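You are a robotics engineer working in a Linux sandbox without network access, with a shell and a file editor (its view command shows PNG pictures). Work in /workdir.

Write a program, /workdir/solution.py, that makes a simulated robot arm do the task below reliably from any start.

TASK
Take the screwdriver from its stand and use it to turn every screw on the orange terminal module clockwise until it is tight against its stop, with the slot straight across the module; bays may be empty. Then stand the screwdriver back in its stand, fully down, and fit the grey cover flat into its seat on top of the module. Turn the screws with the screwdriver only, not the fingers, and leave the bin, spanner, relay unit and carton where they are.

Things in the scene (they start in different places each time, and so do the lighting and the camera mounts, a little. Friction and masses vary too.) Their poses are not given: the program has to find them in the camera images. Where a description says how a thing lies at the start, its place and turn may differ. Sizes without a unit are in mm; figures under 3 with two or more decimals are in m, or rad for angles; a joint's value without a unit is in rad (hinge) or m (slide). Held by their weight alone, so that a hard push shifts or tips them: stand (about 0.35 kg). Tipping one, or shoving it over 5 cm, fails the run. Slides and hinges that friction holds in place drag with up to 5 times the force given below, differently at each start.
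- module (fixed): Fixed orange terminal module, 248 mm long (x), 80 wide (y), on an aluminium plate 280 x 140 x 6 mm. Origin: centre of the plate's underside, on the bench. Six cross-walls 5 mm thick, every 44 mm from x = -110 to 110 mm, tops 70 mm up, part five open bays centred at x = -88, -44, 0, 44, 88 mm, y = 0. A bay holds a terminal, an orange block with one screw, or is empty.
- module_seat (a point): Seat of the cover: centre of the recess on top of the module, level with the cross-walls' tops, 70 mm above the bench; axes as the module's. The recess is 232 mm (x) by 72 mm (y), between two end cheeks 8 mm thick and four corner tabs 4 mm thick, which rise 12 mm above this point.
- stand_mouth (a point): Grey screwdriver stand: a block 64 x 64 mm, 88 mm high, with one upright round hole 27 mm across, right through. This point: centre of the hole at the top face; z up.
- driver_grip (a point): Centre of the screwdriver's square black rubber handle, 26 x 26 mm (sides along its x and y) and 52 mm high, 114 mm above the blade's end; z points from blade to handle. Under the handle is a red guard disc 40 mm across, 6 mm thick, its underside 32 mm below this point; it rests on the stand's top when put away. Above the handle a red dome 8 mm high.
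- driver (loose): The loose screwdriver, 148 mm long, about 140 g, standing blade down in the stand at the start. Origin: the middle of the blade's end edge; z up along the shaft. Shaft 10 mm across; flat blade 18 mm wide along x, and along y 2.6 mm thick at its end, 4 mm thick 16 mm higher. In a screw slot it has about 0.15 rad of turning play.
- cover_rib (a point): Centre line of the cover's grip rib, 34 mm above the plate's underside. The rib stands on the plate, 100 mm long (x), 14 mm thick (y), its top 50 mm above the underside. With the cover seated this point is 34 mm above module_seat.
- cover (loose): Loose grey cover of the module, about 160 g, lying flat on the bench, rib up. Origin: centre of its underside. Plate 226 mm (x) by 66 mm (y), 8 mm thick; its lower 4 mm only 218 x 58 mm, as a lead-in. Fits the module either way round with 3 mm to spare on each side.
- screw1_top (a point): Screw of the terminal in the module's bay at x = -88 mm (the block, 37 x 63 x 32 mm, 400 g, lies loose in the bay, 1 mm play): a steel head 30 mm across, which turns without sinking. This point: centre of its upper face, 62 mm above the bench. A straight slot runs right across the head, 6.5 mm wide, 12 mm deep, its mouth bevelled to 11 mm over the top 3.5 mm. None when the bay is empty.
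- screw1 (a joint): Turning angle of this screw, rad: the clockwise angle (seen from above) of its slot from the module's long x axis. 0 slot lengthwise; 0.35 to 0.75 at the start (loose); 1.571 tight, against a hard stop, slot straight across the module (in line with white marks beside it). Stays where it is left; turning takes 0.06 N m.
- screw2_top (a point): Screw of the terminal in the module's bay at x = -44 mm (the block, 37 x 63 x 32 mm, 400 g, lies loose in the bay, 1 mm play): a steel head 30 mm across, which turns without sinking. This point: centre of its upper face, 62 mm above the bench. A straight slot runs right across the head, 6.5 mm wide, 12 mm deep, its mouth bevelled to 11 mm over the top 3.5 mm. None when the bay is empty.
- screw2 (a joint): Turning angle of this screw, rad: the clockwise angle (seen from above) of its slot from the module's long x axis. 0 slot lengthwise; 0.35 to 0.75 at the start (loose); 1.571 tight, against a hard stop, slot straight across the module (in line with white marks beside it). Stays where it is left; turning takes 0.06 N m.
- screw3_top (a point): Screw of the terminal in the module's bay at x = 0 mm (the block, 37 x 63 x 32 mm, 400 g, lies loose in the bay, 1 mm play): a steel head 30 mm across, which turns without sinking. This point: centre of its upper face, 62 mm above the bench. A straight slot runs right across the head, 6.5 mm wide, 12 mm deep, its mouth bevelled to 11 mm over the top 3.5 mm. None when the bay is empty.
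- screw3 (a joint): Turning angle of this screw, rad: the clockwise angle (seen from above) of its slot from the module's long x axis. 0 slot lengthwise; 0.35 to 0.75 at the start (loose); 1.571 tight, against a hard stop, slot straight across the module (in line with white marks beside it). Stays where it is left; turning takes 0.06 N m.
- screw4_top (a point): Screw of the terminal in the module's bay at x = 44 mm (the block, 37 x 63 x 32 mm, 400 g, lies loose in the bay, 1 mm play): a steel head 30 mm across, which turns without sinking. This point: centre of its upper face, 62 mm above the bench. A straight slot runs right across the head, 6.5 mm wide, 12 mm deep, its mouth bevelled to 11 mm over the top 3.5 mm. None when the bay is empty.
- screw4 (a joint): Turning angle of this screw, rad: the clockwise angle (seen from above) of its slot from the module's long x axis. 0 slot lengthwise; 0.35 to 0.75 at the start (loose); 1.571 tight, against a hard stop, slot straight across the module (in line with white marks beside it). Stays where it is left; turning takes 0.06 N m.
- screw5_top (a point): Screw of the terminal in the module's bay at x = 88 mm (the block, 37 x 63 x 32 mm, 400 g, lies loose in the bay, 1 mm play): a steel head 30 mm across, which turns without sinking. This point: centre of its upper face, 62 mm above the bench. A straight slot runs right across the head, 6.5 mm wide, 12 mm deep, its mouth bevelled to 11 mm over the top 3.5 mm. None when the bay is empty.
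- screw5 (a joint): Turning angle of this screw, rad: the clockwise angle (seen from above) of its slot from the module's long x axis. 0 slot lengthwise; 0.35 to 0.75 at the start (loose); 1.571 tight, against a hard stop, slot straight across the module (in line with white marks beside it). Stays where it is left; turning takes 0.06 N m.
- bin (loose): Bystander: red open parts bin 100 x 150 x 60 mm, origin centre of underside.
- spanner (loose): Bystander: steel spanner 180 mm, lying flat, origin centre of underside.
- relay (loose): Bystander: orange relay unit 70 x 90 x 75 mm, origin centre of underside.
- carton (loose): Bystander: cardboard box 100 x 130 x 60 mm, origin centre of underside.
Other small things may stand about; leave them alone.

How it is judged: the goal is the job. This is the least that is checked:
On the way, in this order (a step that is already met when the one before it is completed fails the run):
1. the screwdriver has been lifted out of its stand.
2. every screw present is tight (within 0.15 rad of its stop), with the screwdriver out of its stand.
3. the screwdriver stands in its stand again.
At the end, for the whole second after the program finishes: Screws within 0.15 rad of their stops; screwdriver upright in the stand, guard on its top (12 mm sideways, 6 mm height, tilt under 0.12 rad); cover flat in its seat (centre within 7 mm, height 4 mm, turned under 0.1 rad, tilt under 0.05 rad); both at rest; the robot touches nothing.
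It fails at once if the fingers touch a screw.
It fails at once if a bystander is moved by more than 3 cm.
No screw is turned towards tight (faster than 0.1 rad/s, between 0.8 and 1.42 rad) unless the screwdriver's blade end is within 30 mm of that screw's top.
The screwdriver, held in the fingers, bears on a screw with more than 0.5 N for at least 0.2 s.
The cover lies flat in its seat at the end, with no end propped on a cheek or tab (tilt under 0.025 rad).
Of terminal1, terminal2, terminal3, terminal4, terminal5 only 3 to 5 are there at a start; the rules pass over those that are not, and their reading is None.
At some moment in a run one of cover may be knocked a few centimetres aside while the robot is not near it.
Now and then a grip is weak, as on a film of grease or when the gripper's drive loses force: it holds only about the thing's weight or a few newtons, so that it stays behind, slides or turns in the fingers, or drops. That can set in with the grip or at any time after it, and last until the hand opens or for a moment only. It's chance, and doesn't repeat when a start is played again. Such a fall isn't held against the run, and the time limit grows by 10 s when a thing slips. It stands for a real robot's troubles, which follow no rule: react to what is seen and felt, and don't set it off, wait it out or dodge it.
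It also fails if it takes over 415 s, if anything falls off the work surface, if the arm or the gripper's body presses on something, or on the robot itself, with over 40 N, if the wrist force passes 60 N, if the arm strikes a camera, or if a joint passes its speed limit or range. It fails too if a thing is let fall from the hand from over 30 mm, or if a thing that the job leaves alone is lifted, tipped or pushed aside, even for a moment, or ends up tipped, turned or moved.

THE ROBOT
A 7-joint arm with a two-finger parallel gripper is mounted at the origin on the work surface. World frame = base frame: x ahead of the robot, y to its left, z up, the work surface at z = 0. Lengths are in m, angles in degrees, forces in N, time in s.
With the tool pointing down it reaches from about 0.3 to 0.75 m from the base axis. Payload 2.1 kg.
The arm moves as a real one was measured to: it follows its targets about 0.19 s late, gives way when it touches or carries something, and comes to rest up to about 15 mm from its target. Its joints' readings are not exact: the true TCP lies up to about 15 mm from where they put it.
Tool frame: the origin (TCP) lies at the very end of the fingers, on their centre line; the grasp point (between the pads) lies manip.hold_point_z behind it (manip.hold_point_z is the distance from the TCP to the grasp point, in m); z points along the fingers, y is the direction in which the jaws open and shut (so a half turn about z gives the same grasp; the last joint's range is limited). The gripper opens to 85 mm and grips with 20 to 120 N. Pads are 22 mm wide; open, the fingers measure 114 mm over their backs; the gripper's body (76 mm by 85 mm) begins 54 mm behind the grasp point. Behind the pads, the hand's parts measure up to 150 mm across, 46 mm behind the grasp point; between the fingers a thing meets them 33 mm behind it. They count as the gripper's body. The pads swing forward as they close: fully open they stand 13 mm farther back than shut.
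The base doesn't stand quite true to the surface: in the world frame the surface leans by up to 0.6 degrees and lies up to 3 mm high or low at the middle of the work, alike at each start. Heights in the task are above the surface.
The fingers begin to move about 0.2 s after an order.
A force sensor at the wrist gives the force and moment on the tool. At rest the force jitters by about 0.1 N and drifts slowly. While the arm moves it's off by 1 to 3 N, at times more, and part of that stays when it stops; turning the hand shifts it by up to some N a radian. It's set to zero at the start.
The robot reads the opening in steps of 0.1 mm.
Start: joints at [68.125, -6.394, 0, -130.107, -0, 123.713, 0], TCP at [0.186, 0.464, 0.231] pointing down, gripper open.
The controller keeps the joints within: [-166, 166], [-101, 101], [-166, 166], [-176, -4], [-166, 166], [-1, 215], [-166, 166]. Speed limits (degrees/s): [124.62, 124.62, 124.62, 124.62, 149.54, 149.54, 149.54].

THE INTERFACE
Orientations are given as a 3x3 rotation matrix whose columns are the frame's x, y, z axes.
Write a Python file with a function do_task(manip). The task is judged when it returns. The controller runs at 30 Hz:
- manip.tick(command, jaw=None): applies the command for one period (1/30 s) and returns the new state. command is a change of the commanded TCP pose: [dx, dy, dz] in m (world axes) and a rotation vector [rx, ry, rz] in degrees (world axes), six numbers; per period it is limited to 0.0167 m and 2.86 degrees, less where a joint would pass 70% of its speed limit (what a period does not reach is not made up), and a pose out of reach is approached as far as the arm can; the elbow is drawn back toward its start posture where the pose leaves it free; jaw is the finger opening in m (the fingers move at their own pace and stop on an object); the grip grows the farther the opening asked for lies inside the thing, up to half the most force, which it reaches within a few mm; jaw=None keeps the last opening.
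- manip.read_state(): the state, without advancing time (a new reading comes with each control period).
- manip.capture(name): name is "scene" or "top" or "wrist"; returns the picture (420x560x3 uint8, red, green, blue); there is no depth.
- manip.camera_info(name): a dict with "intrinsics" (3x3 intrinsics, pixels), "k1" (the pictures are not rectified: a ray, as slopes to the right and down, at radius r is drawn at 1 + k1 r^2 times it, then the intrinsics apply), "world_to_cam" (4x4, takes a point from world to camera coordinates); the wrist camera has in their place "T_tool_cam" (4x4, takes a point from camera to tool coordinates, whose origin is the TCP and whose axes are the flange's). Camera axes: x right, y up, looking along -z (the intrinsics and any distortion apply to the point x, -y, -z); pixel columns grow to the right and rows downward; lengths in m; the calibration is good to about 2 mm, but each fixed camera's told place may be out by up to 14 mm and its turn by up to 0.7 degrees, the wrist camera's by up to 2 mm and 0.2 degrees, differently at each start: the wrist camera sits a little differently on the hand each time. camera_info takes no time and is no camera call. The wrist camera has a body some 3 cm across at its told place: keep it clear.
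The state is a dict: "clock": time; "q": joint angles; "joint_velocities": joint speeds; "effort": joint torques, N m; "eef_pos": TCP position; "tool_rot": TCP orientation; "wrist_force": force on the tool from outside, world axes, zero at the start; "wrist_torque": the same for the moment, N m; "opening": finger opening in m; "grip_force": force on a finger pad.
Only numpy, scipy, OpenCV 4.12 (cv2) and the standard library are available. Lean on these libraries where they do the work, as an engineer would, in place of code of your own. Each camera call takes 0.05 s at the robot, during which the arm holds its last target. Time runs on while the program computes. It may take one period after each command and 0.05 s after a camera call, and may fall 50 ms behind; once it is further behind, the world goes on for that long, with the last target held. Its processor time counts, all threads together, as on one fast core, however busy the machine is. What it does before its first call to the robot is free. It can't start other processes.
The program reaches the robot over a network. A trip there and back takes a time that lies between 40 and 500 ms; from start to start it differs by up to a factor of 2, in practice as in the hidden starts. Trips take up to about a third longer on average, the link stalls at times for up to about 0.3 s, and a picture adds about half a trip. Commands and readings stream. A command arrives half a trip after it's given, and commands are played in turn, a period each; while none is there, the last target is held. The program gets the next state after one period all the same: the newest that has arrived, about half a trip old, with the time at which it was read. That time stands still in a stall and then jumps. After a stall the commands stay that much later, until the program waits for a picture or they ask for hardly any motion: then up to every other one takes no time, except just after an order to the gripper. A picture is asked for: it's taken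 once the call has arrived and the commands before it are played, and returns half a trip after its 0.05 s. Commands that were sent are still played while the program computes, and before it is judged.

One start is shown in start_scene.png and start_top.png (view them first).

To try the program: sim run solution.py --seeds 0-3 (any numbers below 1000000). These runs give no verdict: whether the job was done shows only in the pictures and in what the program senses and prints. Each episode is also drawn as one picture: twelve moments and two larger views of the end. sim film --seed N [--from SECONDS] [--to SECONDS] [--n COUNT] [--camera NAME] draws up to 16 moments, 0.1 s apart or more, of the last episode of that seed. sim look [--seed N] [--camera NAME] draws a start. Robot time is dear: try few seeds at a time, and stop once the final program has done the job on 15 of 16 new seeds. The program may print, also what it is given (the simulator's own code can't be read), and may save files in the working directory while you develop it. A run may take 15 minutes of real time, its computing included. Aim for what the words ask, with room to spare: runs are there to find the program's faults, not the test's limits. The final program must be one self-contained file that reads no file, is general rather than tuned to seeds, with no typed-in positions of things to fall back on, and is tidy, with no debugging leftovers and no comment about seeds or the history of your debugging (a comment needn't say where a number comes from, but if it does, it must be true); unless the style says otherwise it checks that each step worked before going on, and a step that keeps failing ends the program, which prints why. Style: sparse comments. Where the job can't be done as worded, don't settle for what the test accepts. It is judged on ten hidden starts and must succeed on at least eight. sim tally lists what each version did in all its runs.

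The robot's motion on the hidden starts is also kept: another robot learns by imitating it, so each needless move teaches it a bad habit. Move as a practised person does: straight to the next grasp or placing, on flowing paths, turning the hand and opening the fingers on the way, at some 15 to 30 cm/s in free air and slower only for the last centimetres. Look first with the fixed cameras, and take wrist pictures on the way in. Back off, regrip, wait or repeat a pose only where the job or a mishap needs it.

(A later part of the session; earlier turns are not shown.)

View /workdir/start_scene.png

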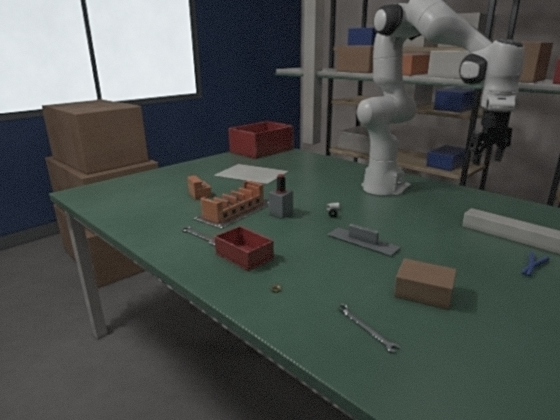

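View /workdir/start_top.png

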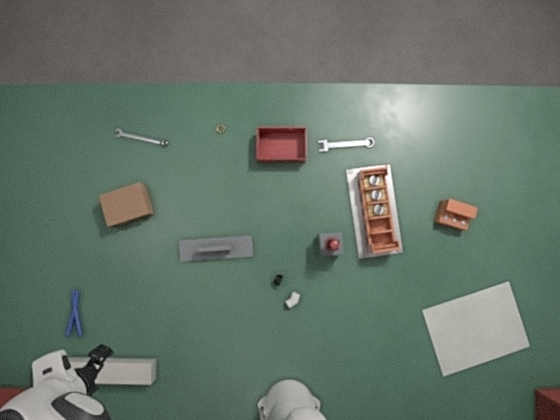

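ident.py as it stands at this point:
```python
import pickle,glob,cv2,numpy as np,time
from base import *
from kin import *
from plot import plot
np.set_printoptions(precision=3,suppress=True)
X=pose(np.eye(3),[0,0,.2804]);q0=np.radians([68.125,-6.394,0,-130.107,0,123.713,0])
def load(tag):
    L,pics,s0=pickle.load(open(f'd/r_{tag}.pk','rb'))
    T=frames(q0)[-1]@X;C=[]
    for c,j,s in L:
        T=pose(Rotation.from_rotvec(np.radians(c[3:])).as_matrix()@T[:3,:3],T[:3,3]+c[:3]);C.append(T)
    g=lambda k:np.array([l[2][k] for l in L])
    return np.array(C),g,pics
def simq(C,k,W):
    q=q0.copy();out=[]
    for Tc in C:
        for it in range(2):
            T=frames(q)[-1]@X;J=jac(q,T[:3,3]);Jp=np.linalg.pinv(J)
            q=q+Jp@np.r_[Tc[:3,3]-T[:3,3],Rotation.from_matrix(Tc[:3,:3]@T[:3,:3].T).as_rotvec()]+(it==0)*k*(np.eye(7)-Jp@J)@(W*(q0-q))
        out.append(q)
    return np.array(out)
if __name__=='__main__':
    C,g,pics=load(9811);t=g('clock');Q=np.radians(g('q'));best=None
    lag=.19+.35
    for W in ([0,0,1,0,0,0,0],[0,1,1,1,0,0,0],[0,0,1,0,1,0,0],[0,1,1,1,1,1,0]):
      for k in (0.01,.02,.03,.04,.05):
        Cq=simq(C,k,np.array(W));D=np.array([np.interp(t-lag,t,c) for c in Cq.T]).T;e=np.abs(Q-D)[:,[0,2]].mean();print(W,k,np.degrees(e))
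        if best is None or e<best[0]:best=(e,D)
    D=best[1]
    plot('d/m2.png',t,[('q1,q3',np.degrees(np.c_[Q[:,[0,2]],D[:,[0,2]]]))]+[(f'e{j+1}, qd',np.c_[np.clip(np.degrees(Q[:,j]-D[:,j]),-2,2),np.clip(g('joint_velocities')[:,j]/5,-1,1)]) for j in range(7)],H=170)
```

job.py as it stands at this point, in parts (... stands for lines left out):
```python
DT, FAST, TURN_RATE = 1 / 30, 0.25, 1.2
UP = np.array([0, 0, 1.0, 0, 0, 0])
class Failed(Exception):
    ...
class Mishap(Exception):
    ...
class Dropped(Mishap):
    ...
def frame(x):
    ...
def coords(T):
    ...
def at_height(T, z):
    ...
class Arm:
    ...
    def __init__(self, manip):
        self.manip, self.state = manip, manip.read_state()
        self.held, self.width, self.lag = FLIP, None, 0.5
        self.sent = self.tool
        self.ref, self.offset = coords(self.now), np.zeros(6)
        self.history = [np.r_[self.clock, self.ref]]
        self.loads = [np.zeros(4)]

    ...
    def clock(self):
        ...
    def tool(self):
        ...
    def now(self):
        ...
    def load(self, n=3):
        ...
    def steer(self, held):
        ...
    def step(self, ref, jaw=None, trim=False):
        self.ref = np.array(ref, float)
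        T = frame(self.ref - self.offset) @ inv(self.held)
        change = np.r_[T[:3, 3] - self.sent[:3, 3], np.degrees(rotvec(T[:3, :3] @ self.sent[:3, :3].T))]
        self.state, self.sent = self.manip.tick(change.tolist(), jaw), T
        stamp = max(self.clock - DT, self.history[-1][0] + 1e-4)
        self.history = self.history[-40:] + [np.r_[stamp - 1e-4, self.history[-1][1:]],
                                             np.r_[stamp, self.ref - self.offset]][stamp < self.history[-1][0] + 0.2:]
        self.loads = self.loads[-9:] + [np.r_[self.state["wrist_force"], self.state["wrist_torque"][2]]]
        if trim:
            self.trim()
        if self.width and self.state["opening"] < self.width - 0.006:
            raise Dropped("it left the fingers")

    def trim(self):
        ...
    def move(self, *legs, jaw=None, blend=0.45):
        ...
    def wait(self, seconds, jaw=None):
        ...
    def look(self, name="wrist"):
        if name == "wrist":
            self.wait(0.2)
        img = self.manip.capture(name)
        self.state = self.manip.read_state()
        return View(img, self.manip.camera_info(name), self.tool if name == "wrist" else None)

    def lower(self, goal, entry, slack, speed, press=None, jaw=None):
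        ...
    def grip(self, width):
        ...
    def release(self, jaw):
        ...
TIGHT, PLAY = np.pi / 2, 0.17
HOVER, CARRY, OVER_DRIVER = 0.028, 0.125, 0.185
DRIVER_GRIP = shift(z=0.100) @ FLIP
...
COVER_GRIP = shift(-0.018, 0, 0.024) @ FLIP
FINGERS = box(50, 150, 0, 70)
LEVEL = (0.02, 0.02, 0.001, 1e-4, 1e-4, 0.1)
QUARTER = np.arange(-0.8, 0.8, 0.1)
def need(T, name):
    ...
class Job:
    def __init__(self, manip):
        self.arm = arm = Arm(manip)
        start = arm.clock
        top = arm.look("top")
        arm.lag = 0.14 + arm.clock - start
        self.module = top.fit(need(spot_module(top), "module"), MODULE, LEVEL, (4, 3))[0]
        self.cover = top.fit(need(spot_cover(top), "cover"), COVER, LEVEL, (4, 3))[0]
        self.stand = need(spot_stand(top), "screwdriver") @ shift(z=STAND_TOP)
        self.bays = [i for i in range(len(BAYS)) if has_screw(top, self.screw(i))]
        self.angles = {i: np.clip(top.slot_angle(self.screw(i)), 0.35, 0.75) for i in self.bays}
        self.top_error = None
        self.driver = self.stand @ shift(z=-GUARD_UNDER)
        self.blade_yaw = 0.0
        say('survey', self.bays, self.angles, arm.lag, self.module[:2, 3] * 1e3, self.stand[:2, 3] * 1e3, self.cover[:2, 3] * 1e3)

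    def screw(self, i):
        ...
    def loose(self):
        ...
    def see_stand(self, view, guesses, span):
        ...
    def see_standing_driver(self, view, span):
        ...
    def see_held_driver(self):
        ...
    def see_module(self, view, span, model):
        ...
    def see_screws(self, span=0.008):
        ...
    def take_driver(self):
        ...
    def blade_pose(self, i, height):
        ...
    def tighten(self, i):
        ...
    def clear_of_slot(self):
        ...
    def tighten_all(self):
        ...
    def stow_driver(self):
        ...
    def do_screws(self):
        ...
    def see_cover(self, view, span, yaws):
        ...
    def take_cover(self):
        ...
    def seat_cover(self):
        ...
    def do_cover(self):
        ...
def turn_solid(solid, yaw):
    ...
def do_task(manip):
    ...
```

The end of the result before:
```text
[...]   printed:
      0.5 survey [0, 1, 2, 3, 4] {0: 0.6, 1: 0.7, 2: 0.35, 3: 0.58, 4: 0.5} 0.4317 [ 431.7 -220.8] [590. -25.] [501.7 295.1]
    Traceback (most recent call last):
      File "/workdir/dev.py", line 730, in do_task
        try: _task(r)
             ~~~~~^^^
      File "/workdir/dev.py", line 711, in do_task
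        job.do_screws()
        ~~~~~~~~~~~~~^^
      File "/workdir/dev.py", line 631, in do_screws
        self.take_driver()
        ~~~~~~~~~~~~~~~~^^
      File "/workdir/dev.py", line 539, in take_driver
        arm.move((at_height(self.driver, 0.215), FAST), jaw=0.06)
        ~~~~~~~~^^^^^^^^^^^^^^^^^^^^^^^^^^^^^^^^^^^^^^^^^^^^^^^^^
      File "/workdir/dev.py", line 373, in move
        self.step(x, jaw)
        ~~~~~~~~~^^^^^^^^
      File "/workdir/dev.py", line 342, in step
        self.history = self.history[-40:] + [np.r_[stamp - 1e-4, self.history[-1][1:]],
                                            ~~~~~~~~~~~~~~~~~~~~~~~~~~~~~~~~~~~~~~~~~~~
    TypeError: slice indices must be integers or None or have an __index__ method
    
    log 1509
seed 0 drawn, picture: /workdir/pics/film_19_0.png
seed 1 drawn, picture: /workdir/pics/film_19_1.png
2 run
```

```bash
cd /workdir; python3 - <<'E'
s=open('job.py').read()
a=s.index("        self.history = self.history[-40:]");b=s.index("        self.loads = self.loads[-9:]")
s=s[:a]+"        self.history = self.history[-40:] + [np.r_[stamp, self.ref - self.offset]]\n"+s[b:]
s=s.replace('''        img = self.manip.capture(name)
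        self.state = self.manip.read_state()
''','''        asked = self.clock
        img = self.manip.capture(name)
        self.state = self.manip.read_state()
        self.trips.append((self.clock - asked - 0.05) / (1.5 if self.trips else 1))
        self.lag = 0.19 + np.median(self.trips)
''').replace("self.held, self.width, self.lag = FLIP, None, 0.5","self.held, self.width = FLIP, None\n        self.trips, self.lag = [], 0.5").replace("        start = arm.clock\n        top","        top").replace("        arm.lag = 0.14 + arm.clock - start\n","")
open('job.py','w').write(s)
E
cat > run.sh <<'E'
cat vis.py job.py $2 rec.py > dev.py; sim run dev.py --seeds $1
E
sh run.sh 0-1
```

```text
seed 0: ran (121.38 s, 2.18 s of it while the program computed)
  peaks (forces smoothed over 0.04 s; joint_speed as a share of its limit): {'wrist_N': 13.47, 'joint_speed': 0.63}
  printed:
      0.6 survey [0, 1, 2, 3, 4] {0: 0.44, 1: 0.58, 2: 0.72, 3: 0.75, 4: 0.5} 0.5817 [549.8 202.3] [550.  35.] [ 590.3 -275.9]
      4.2 stand [555.5  26.6  93.9][ 0.  -0.   8.2] 1
      4.2 driver [556.4  27.2  11.2][-0.2 -0.  24.8] 0.6436
      5.9 stand [553.4  25.8  93.1][-0.2 -0.1  8.8] 1
      6.0 driver [554.1  26.2  11. ][-0.4 -0.2 17.9] 0.5323
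      8.2 at driver [-0.   0.2  2.6][ 0.1 -0.   0.1] 0.002571
     12.0 held [ -1.1   0.8 -99.7][-0.6  0.   0.3] 0.5083
     12.1 module [554.8 191.2   6.4][  0.   -0.1 -11.3] 0.5808
     12.1 angles [48. 58. 72. 75. 50.]
     15.4 in slot [ 0.5  0.6 -0.5][-0. -0. -0.] -0.0005488 [ 0.3 -1.5  1.1 -0. ]
     20.4 turned [ 0.4 -4.9 -0.6][ -0.3  -0.3 -82.9] 0.2504 1.757 [-6.5 -5.4 10.5 34.1]
     23.2 held [  -1.2    0.7 -100. ][-0.6  0.1  0.6] 0.547
     23.3 module [553.4 194.5   6.5][  0.1  -0.1 -10.5] 0.601
     23.4 angles [152.  58.  72.  75.  50.]
     25.0 held [ -1.2   0.5 -99.7][-0.7  0.1  0.8] 0.5691
     25.1 module [554.1 192.5   6.3][ -0.3  -1.1 -11.2] 0.8288
     25.1 angles [154.  56.  72.  75.  50.]
     28.3 in slot [0.8 0.  0.4][-0.  -0.2 -0.2] 0.0004163 [ 0.  -1.4  1.2 -0. ]
     33.1 turned [ 0.3 -1.4  0.2][  0.1   0.9 -78.3] 0.2516 1.757 [-5.8 -5.4 11.8 19.7]
     36.0 held [ -1.1   0.4 -99.8][-0.7  0.   1.1] 0.5778
     36.1 module [553.7 193.6   7.2][-0.3 -1.3 -9.6] 0.8174
     36.2 angles [154. 160.  72.  75.  50.]
     37.8 held [ -1.1   0.2 -99.4][-0.8 -0.1  1.3] 0.6056
     37.9 module [554.1 191.3   5.9][ -0.4  -1.4 -11.2] 0.7619
     37.9 angles [154. 160.  72.  75.  50.]
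     40.4 in slot [-0.8  0.1  0.5][-0.   0.3 -0.2] 0.0004709 [-0.3 -1.5  1.2 -0. ]
     45.1 turned [ 0.4 -1.3  0.3][ -0.4   0.5 -69.5] 0.251 1.764 [-6.4 -4.9 10.6 27.5]
     47.9 held [  1.5   0.  -99.1][-0.9 -1.3  1.5] 0.6011
     48.0 module [553.8 190.3   6.3][ -0.8  -1.5 -10.5] 0.6981
     48.0 angles [154. 160. 162.  75.  50.]
     49.6 held [  1.6   0.1 -99.1][-0.9 -1.4  1.7] 0.6066
     49.7 module [554.8 189.5   4.7][ -0.9  -1.2 -11.3] 0.7507
     49.7 angles [154. 160. 160.  72.  50.]
     52.2 in slot [ 1.7 -0.   0.7][-0.5  0.1  0.2] 0.0006709 [-1.4 -2.3  1.8  0. ]
     56.8 turned [ 1.4 -4.2  0.7][ -1.8   0.7 -67.9] 0.251 1.735 [-5.6 -5.3  8.6 27.4]
    59 s: a screw will not turn
     62.2 held [  1.7   0.5 -99.3][-0.7 -1.4  1.9] 0.5495
     62.2 stand [557.3  24.7  92.9][-0.2 -0.1  7.9] 1
     67.9 stowed [-2.3  0.6  0.6][-0.1 -0.1 -0.1] 0.0006219 [-0.  -0.2  1.8 -0. ]
     69.3 stand [555.4  28.9  92.8][-0.4 -0.2  8. ] 0.693
     69.4 driver [557.   24.2  11.2][-0.7 -0.3 16.8] 0.5792
     69.4 at driver [ 0.9 -2.3 -2.1][ 0.9  1.2 -1. ] -0.00214
     73.4 held [  1.1   0.5 -97.7][-0.7 -1.6  0.1] 0.6175
     73.5 module [556.5 189.2   6.7][ -0.8  -1.4 -11.4] 0.7492
     73.5 angles [154. 160. 160. 158.  50.]
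     75.3 held [  1.2   0.2 -96.9][-0.9 -1.8  0.3] 0.5355
     75.3 module [555.1 188.6   5.1][ -1.   -1.3 -11.2] 0.7295
     75.4 angles [154. 160. 160. 158.  50.]
     79.2 in slot [0.5 0.3 0.1][-0.2  0.2 -0. ] 5.028e-05 [-0.7 -1.8  1.6 -0. ]
     84.1 turned [-1.5 -3.2  0.1][ -1.9   1.6 -80.4] 0.2521 1.733 [-5.7 -5.6  7.9 28.6]
     87.2 held [  1.2   0.2 -98.1][-0.9 -1.6  0.4] 0.5543
     87.2 module [554.2 187.3   3.7][ -1.2  -1.3 -10.8] 0.71
     87.3 angles [154. 160. 160. 158. 160.]
     89.8 held [  1.2   0.4 -98.2][-0.9 -1.5  0.5] 0.5272
     89.8 stand [558.4  25.   93.1][-0.4 -0.2  7.8] 1
     96.9 stowed [ 0.  -0.2  0.2][0.  0.  0.1] 0.0002103 [-0.5 -0.1  2.3 -0. ]
    100.9 cover [ 608.2 -336.9   10. ][ -1.1  -1.2 -20.3] 0.7692
    102.7 cover [ 606.4 -338.2    6.7][ -1.   -0.8 -20. ] 0.85
    104.5 at cover [-1.5 -0.1  2.6][-0.2  0.1 -0. ] 0.002625
    110.0 held cover [-5.6  1.5 -1.6][-0.  -0.3 -0.1] 0.8293
    110.1 module [551.8 195.7   3. ][ -1.   -1.3 -10.9] 0.5794
    117.4 seated [-2.4 -1.6  4. ][-0.5  0.7 -0.2] 0.003989 [-1.7 -1.3  3.9 -0.1]
    119.8 module [552.7 191.5   7.3][ -0.6  -1.7 -11.2] 0.8049
    119.8 final [-2.6  0.7 -3.2][ 0.1 -2.3 -0.4] 0.76
    log 4764
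seed 1: ran (111.43 s, 2.42 s of it while the program computed)
  peaks (forces smoothed over 0.04 s; joint_speed as a share of its limit): {'wrist_N': 13.98, 'joint_speed': 0.45}
  printed:
      0.6 survey [0, 1, 2, 3, 4] {0: 0.6, 1: 0.7, 2: 0.35, 3: 0.58, 4: 0.5} 0.4317 [ 431.7 -220.8] [590. -25.] [501.7 295.1]
      4.3 stand [614.5 -50.5  94.9][ 0.  -0.  -3.8] 0.9444
      4.4 driver [615.6 -50.4  12.4][ -0.1  -0.1 -20.6] 0.7379
      5.9 stand [614.8 -52.4  95. ][-0.1 -0.1 -4.3] 0.9302
      6.0 driver [615.7 -52.7  12.4][ -0.3  -0.2 -18.5] 0.7143
      7.8 at driver [1.1 1.6 2.6][ 0.3  0.1 -0.5] 0.002561
     11.8 held [  -2.7   -1.  -101.5][-0.5 -0.6  0.3] 0.5955
     11.9 module [ 449.2 -254.7    4.3][-1.2 -0.3 10.1] 0.6823
     11.9 angles [60. 70. 35. 58. 50.]
     15.0 in slot [-0.1 -0.3  0.2][-0.4  0.1  0.3] 0.0001509 [-1.2  2.   2.8 -0. ]
     19.8 turned [-0.8 -4.8  0. ][ -1.5  -0.  -74.6] 0.2521 1.731 [-2.1  4.3  7.8 22.3]
     22.3 held [  -2.9   -1.4 -101.5][-0.7 -0.6  0.5] 0.618
     22.4 module [ 446.  -252.3    3.5][-1.4 -0.2 11. ] 0.6318
     22.4 angles [160.  70.  35.  58.  50.]
     23.8 held [  -3.    -1.6 -101.2][-0.8 -0.6  0.7] 0.6629
     23.9 module [ 447.3 -253.8    2.9][-1.5 -0.2 10.2] 0.8519
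     24.0 angles [160.  70.  35.  58.  50.]
     27.3 in slot [3.5 0.3 1.6][-0.   0.1 -0.3] 0.00164 [-1.   0.6  2.8 -0. ]
     32.0 turned [ 3.2 -5.5  1.4][ -0.4   0.8 -71. ] 0.2521 1.77 [-6.  -0.8  7.3 35.9]
     34.5 held [  -3.1   -1.9 -100.9][-0.9 -0.6  0.9] 0.6854
     34.5 module [ 446.7 -253.5    3.1][-1.6 -0.3 11. ] 0.8125
     34.6 angles [160. 158.  35.  58.  50.]
     36.0 held [  -2.9   -1.7 -101. ][-0.8 -0.7  1. ] 0.6067
     36.1 module [ 448.  -254.1    3.6][-1.6 -0.5 10.6] 0.7626
     36.1 angles [160. 158.  38.  58.  50.]
     39.0 in slot [2.2 0.6 1.2][ 0.3 -0.1 -0.2] 0.001245 [-1.2  0.5  2.2 -0. ]
     44.0 turned [ 0.  -4.3  1.1][ -0.4   0.5 -89. ] 0.2504 1.764 [-3.5  1.1  7.1 41.4]
     46.7 held [  -2.8   -1.4 -101.3][-0.7 -0.7  1.1] 0.6236
     46.8 module [ 447.7 -253.7    3.9][-1.6 -0.5 11.4] 0.767
     46.8 angles [160. 156. 160.  58.  50.]
     48.3 held [  -2.8   -1.5 -101.1][-0.8 -0.7  1.3] 0.6742
     48.3 module [ 448.6 -254.3    3.4][-1.6 -0.5 10.1] 0.7331
     48.4 angles [160. 156. 160.  58.  50.]
     50.4 in slot [1.1 0.9 1.1][ 0.3  0.2 -0.2] 0.001092 [-1.5  0.2  2.8  0. ]
     55.2 turned [ 0.9 -3.8  1. ][ -1.    0.9 -77.8] 0.2504 1.767 [-5.7  1.5  7.1 47.9]
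    57 s: a screw will not turn
     59.6 held [  -2.7   -1.7 -100.8][-0.8 -0.8  1.4] 0.6404
     59.6 stand [616.  -57.5  93.8][-0.1 -0.1 -4.1] 1
     61.6 stowed [ 5.2 -1.  80.6][-0.5 -0.1  0.2] 0.08064 [-3.7  0.4  9.6  0. ]
    62 s: the screwdriver does not go down into the stand
     63.2 held [  -2.8   -1.7 -100.8][-0.8 -0.7  1.6] 0.6461
     63.2 stand [614.9 -55.4  92.9][-0.1 -0.1 -4. ] 1
     67.3 stowed [0.7 0.9 0.9][0.2 0.  0. ] 0.0008845 [-1.4  0.2  1.6 -0. ]
     68.4 stand [613.1 -51.8  92.2][-0.3 -0.2 -3.7] 0.8509
     68.5 driver [616.7 -55.4  10.6][ -0.5  -0.3 -22.3] 0.6056
     70.3 at driver [0.7 2.6 0.6][ 0.7  0.2 -0.3] 0.0005747
     73.9 held [  2.9  -0.5 -99.9][-0.3 -0.7  0.1] 0.5722
     74.0 module [ 449.2 -254.     4.2][-1.7 -0.5 10.3] 0.7445
     74.0 angles [160. 156. 160. 160.  50.]
     75.5 held [   3.3   -0.7 -100.1][-0.4 -0.8  0.2] 0.5556
     75.5 module [ 450.5 -255.7    3.7][-1.8 -0.6 10.2] 0.7549
     75.6 angles [160. 156. 160. 158.  50.]
     78.7 in slot [ 3.2 -0.1  0.4][ 0.1 -0.   0. ] 0.0003652 [-1.2  0.4  1.8 -0. ]
     83.6 turned [ 2.4 -9.3  0.1][ -0.8   0.1 -81.1] 0.2521 1.746 [-6.9  1.7  9.4 18.8]
     86.2 held [  3.2  -0.7 -99.9][-0.4 -0.8  0.3] 0.5611
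     86.3 module [ 449.2 -255.5    3.2][-1.7 -0.6 10.7] 0.7542
     86.4 angles [160. 154. 160. 158. 152.]
     88.6 held [  3.1  -1.  -99.7][-0.5 -0.8  0.4] 0.5889
     88.6 stand [616.4 -57.3  93.5][-0.3 -0.2 -4.1] 1
     91.8 stowed [ 0.9 -0.1 -0. ][-0.1  0.  -0.2] -1.006e-05 [-1.8  0.6  2.  -0. ]
     95.6 cover [504.7 232.6   5.8][-1.6 -1.   9.1] 0.899
     97.1 cover [500.6 237.2   6. ][-1.4 -1.   9.7] 0.975
     99.1 at cover [-0.1 -1.6  2.4][-0.4 -0.2  0.3] 0.002398
    104.2 held cover [-2.3  0.8 -1.3][ 0.  -0.3  0.1] 0.9494
    104.3 module [ 448.6 -249.7    4.2][-1.2 -0.7 10.7] 1
    107.7 seated [ 1.6 -1.3  0.1][ 0. -0. -0.] 0.0001323 [-1.1  0.2  0.9 -0. ]
    109.9 module [ 448.  -253.5    3.8][-1.4 -0.8 10.2] 0.828
    109.9 final [ 6.1 -2.1 -4.7][0.  0.4 0.1] 0.75
    log 1509
seed 0 drawn, picture: /workdir/pics/film_21_0.png
seed 1 drawn, picture: /workdir/pics/film_21_1.png
2 run
```

```bash
cd /workdir; cat > tr.py <<'E'
import sys
from ident import *
tag=sys.argv[1];a,b=map(float,sys.argv[2:4])
C,g,pics=load(tag);t=g('clock');k=(t>a)&(t<b);t=t[k];C=C[k]
R=g('tool_rot')[k];P=g('eef_pos')[k];L=float(sys.argv[4]) if len(sys.argv)>4 else .1
tip=P+R[:,:,2]*L;ct=C[:,:3,3]+C[:,:3,2]*L;y=lambda R:np.degrees(np.arctan2(R[:,1,0],R[:,0,0]))
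plot('d/m2.png',t,[('x',np.c_[tip[:,0],ct[:,0]]*1e3),('y',np.c_[tip[:,1],ct[:,1]]*1e3),('z',np.c_[tip[:,2],ct[:,2]]*1e3),('yaw',np.c_[y(R),y(C)]),('tilt',np.degrees(np.c_[R[:,:2,2],C[:,:2,2]])),('F',g('wrist_force')[k]),('Tz',g('wrist_torque')[k,2]),('grip, open',np.c_[g('grip_force')[k],g('opening')[k]*1e3])],H=180)
E
python3 tr.py 4764 10 40
```

View /workdir/d/m2.png

View /workdir/pics/film_21_0.png

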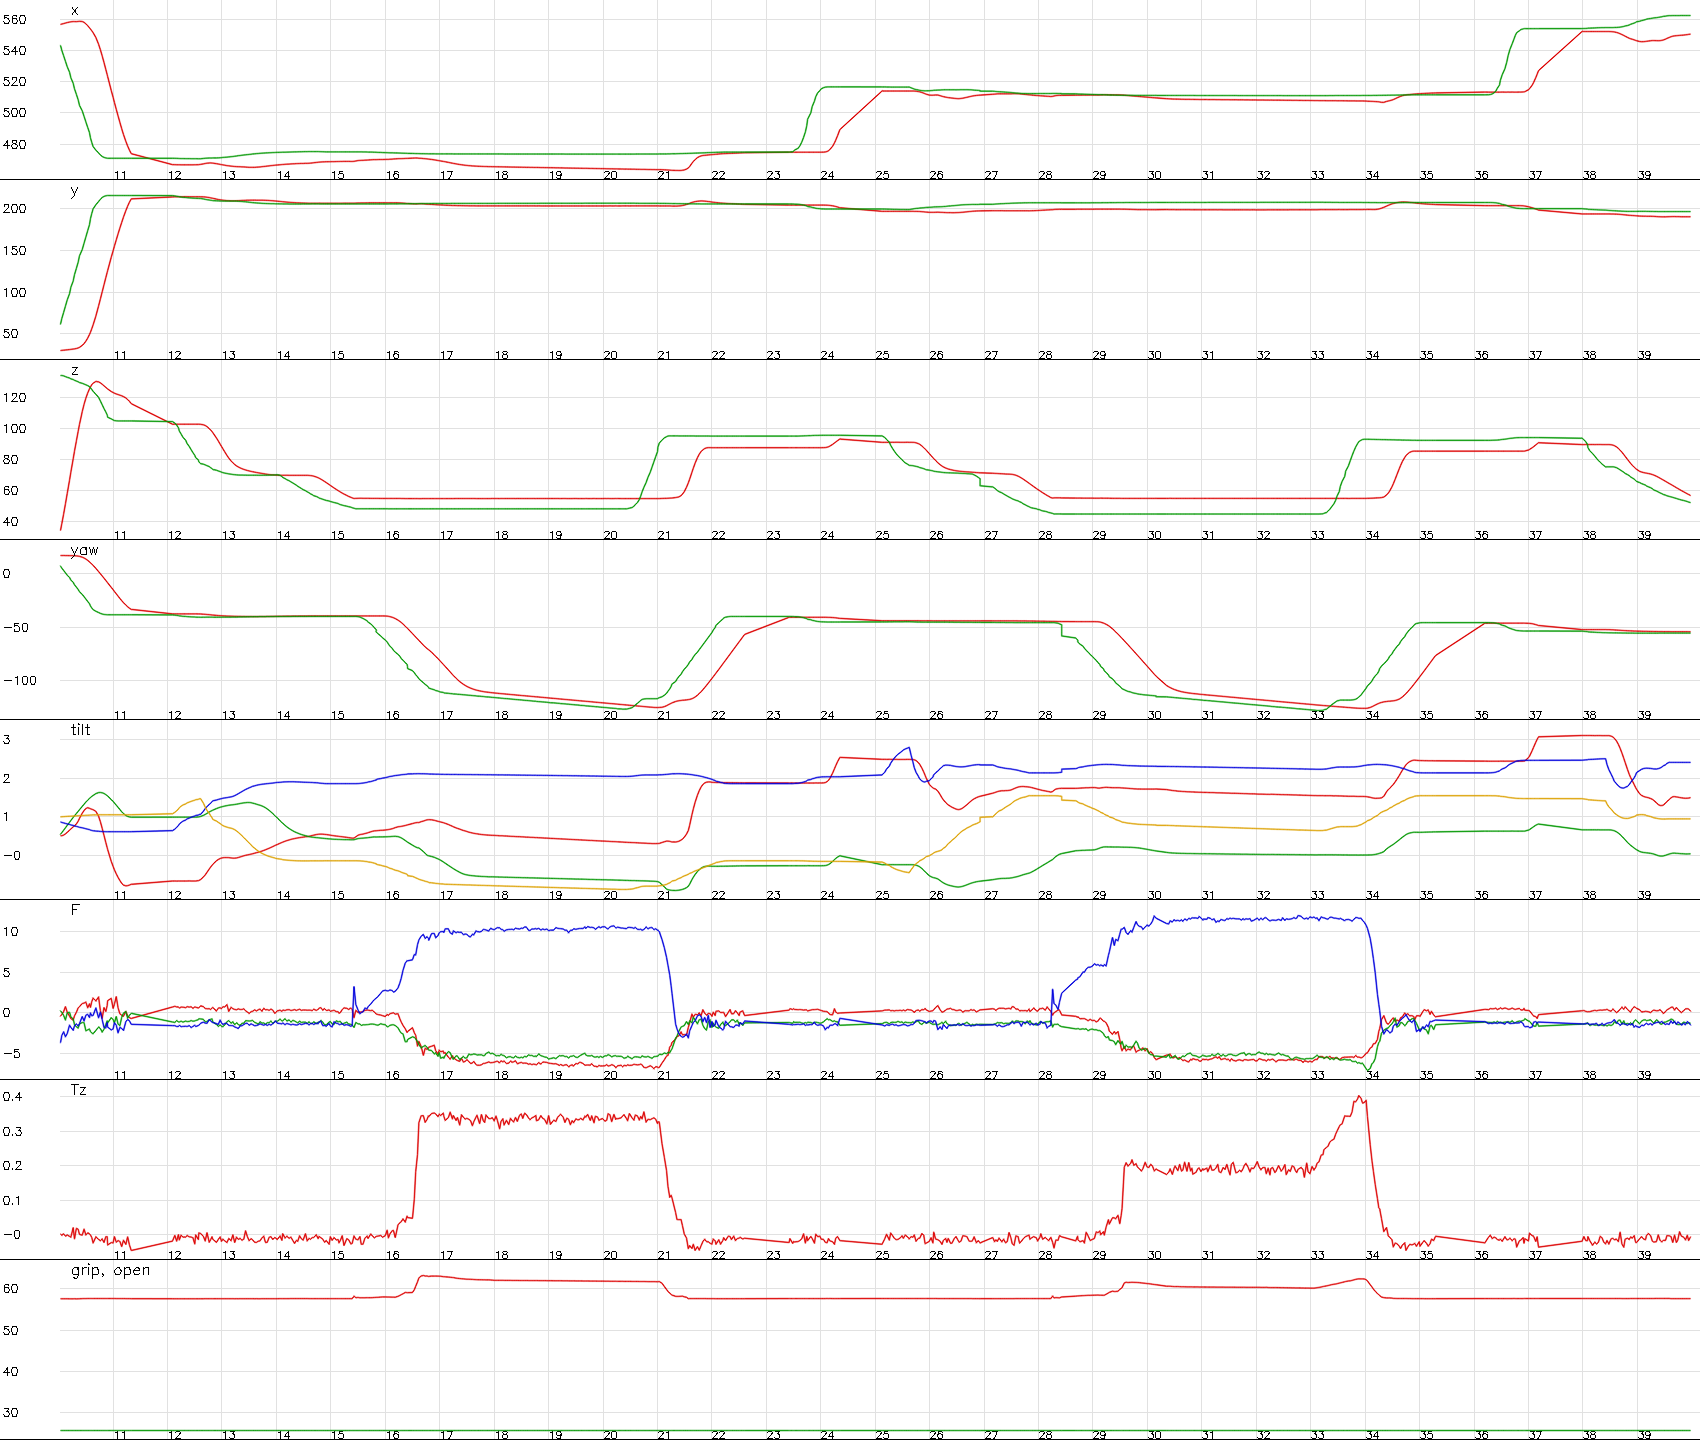

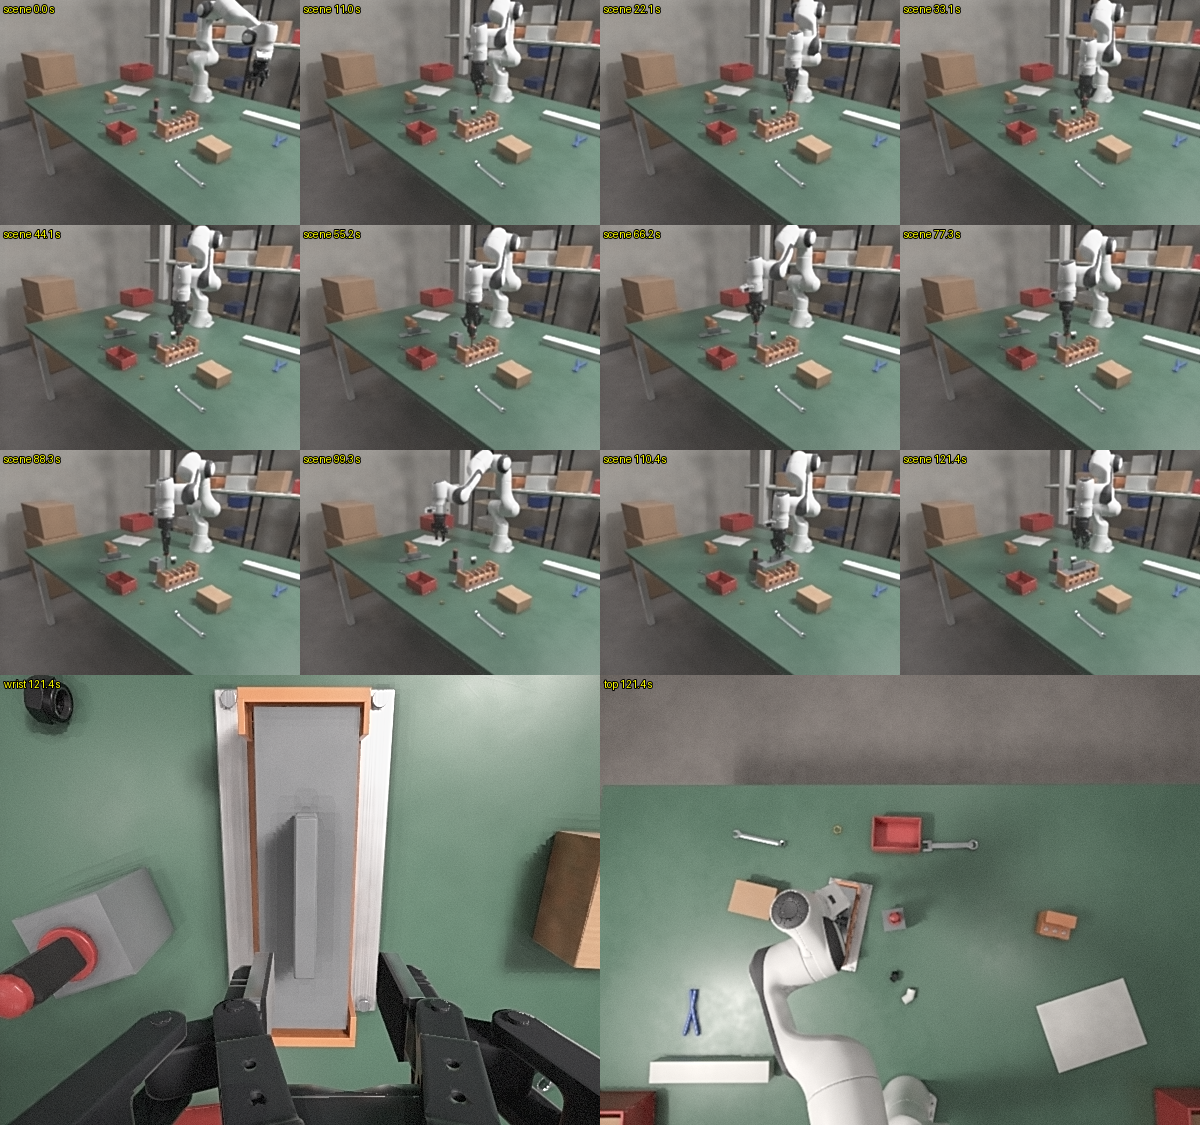

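```bash
cd /workdir; python3 tr.py 4764 110.3 119 0.024; cp d/m2.png d/m.png;  python3 tr.py 4764 89.9 97 0.1
```

View /workdir/d/m.png

View /workdir/d/m2.png

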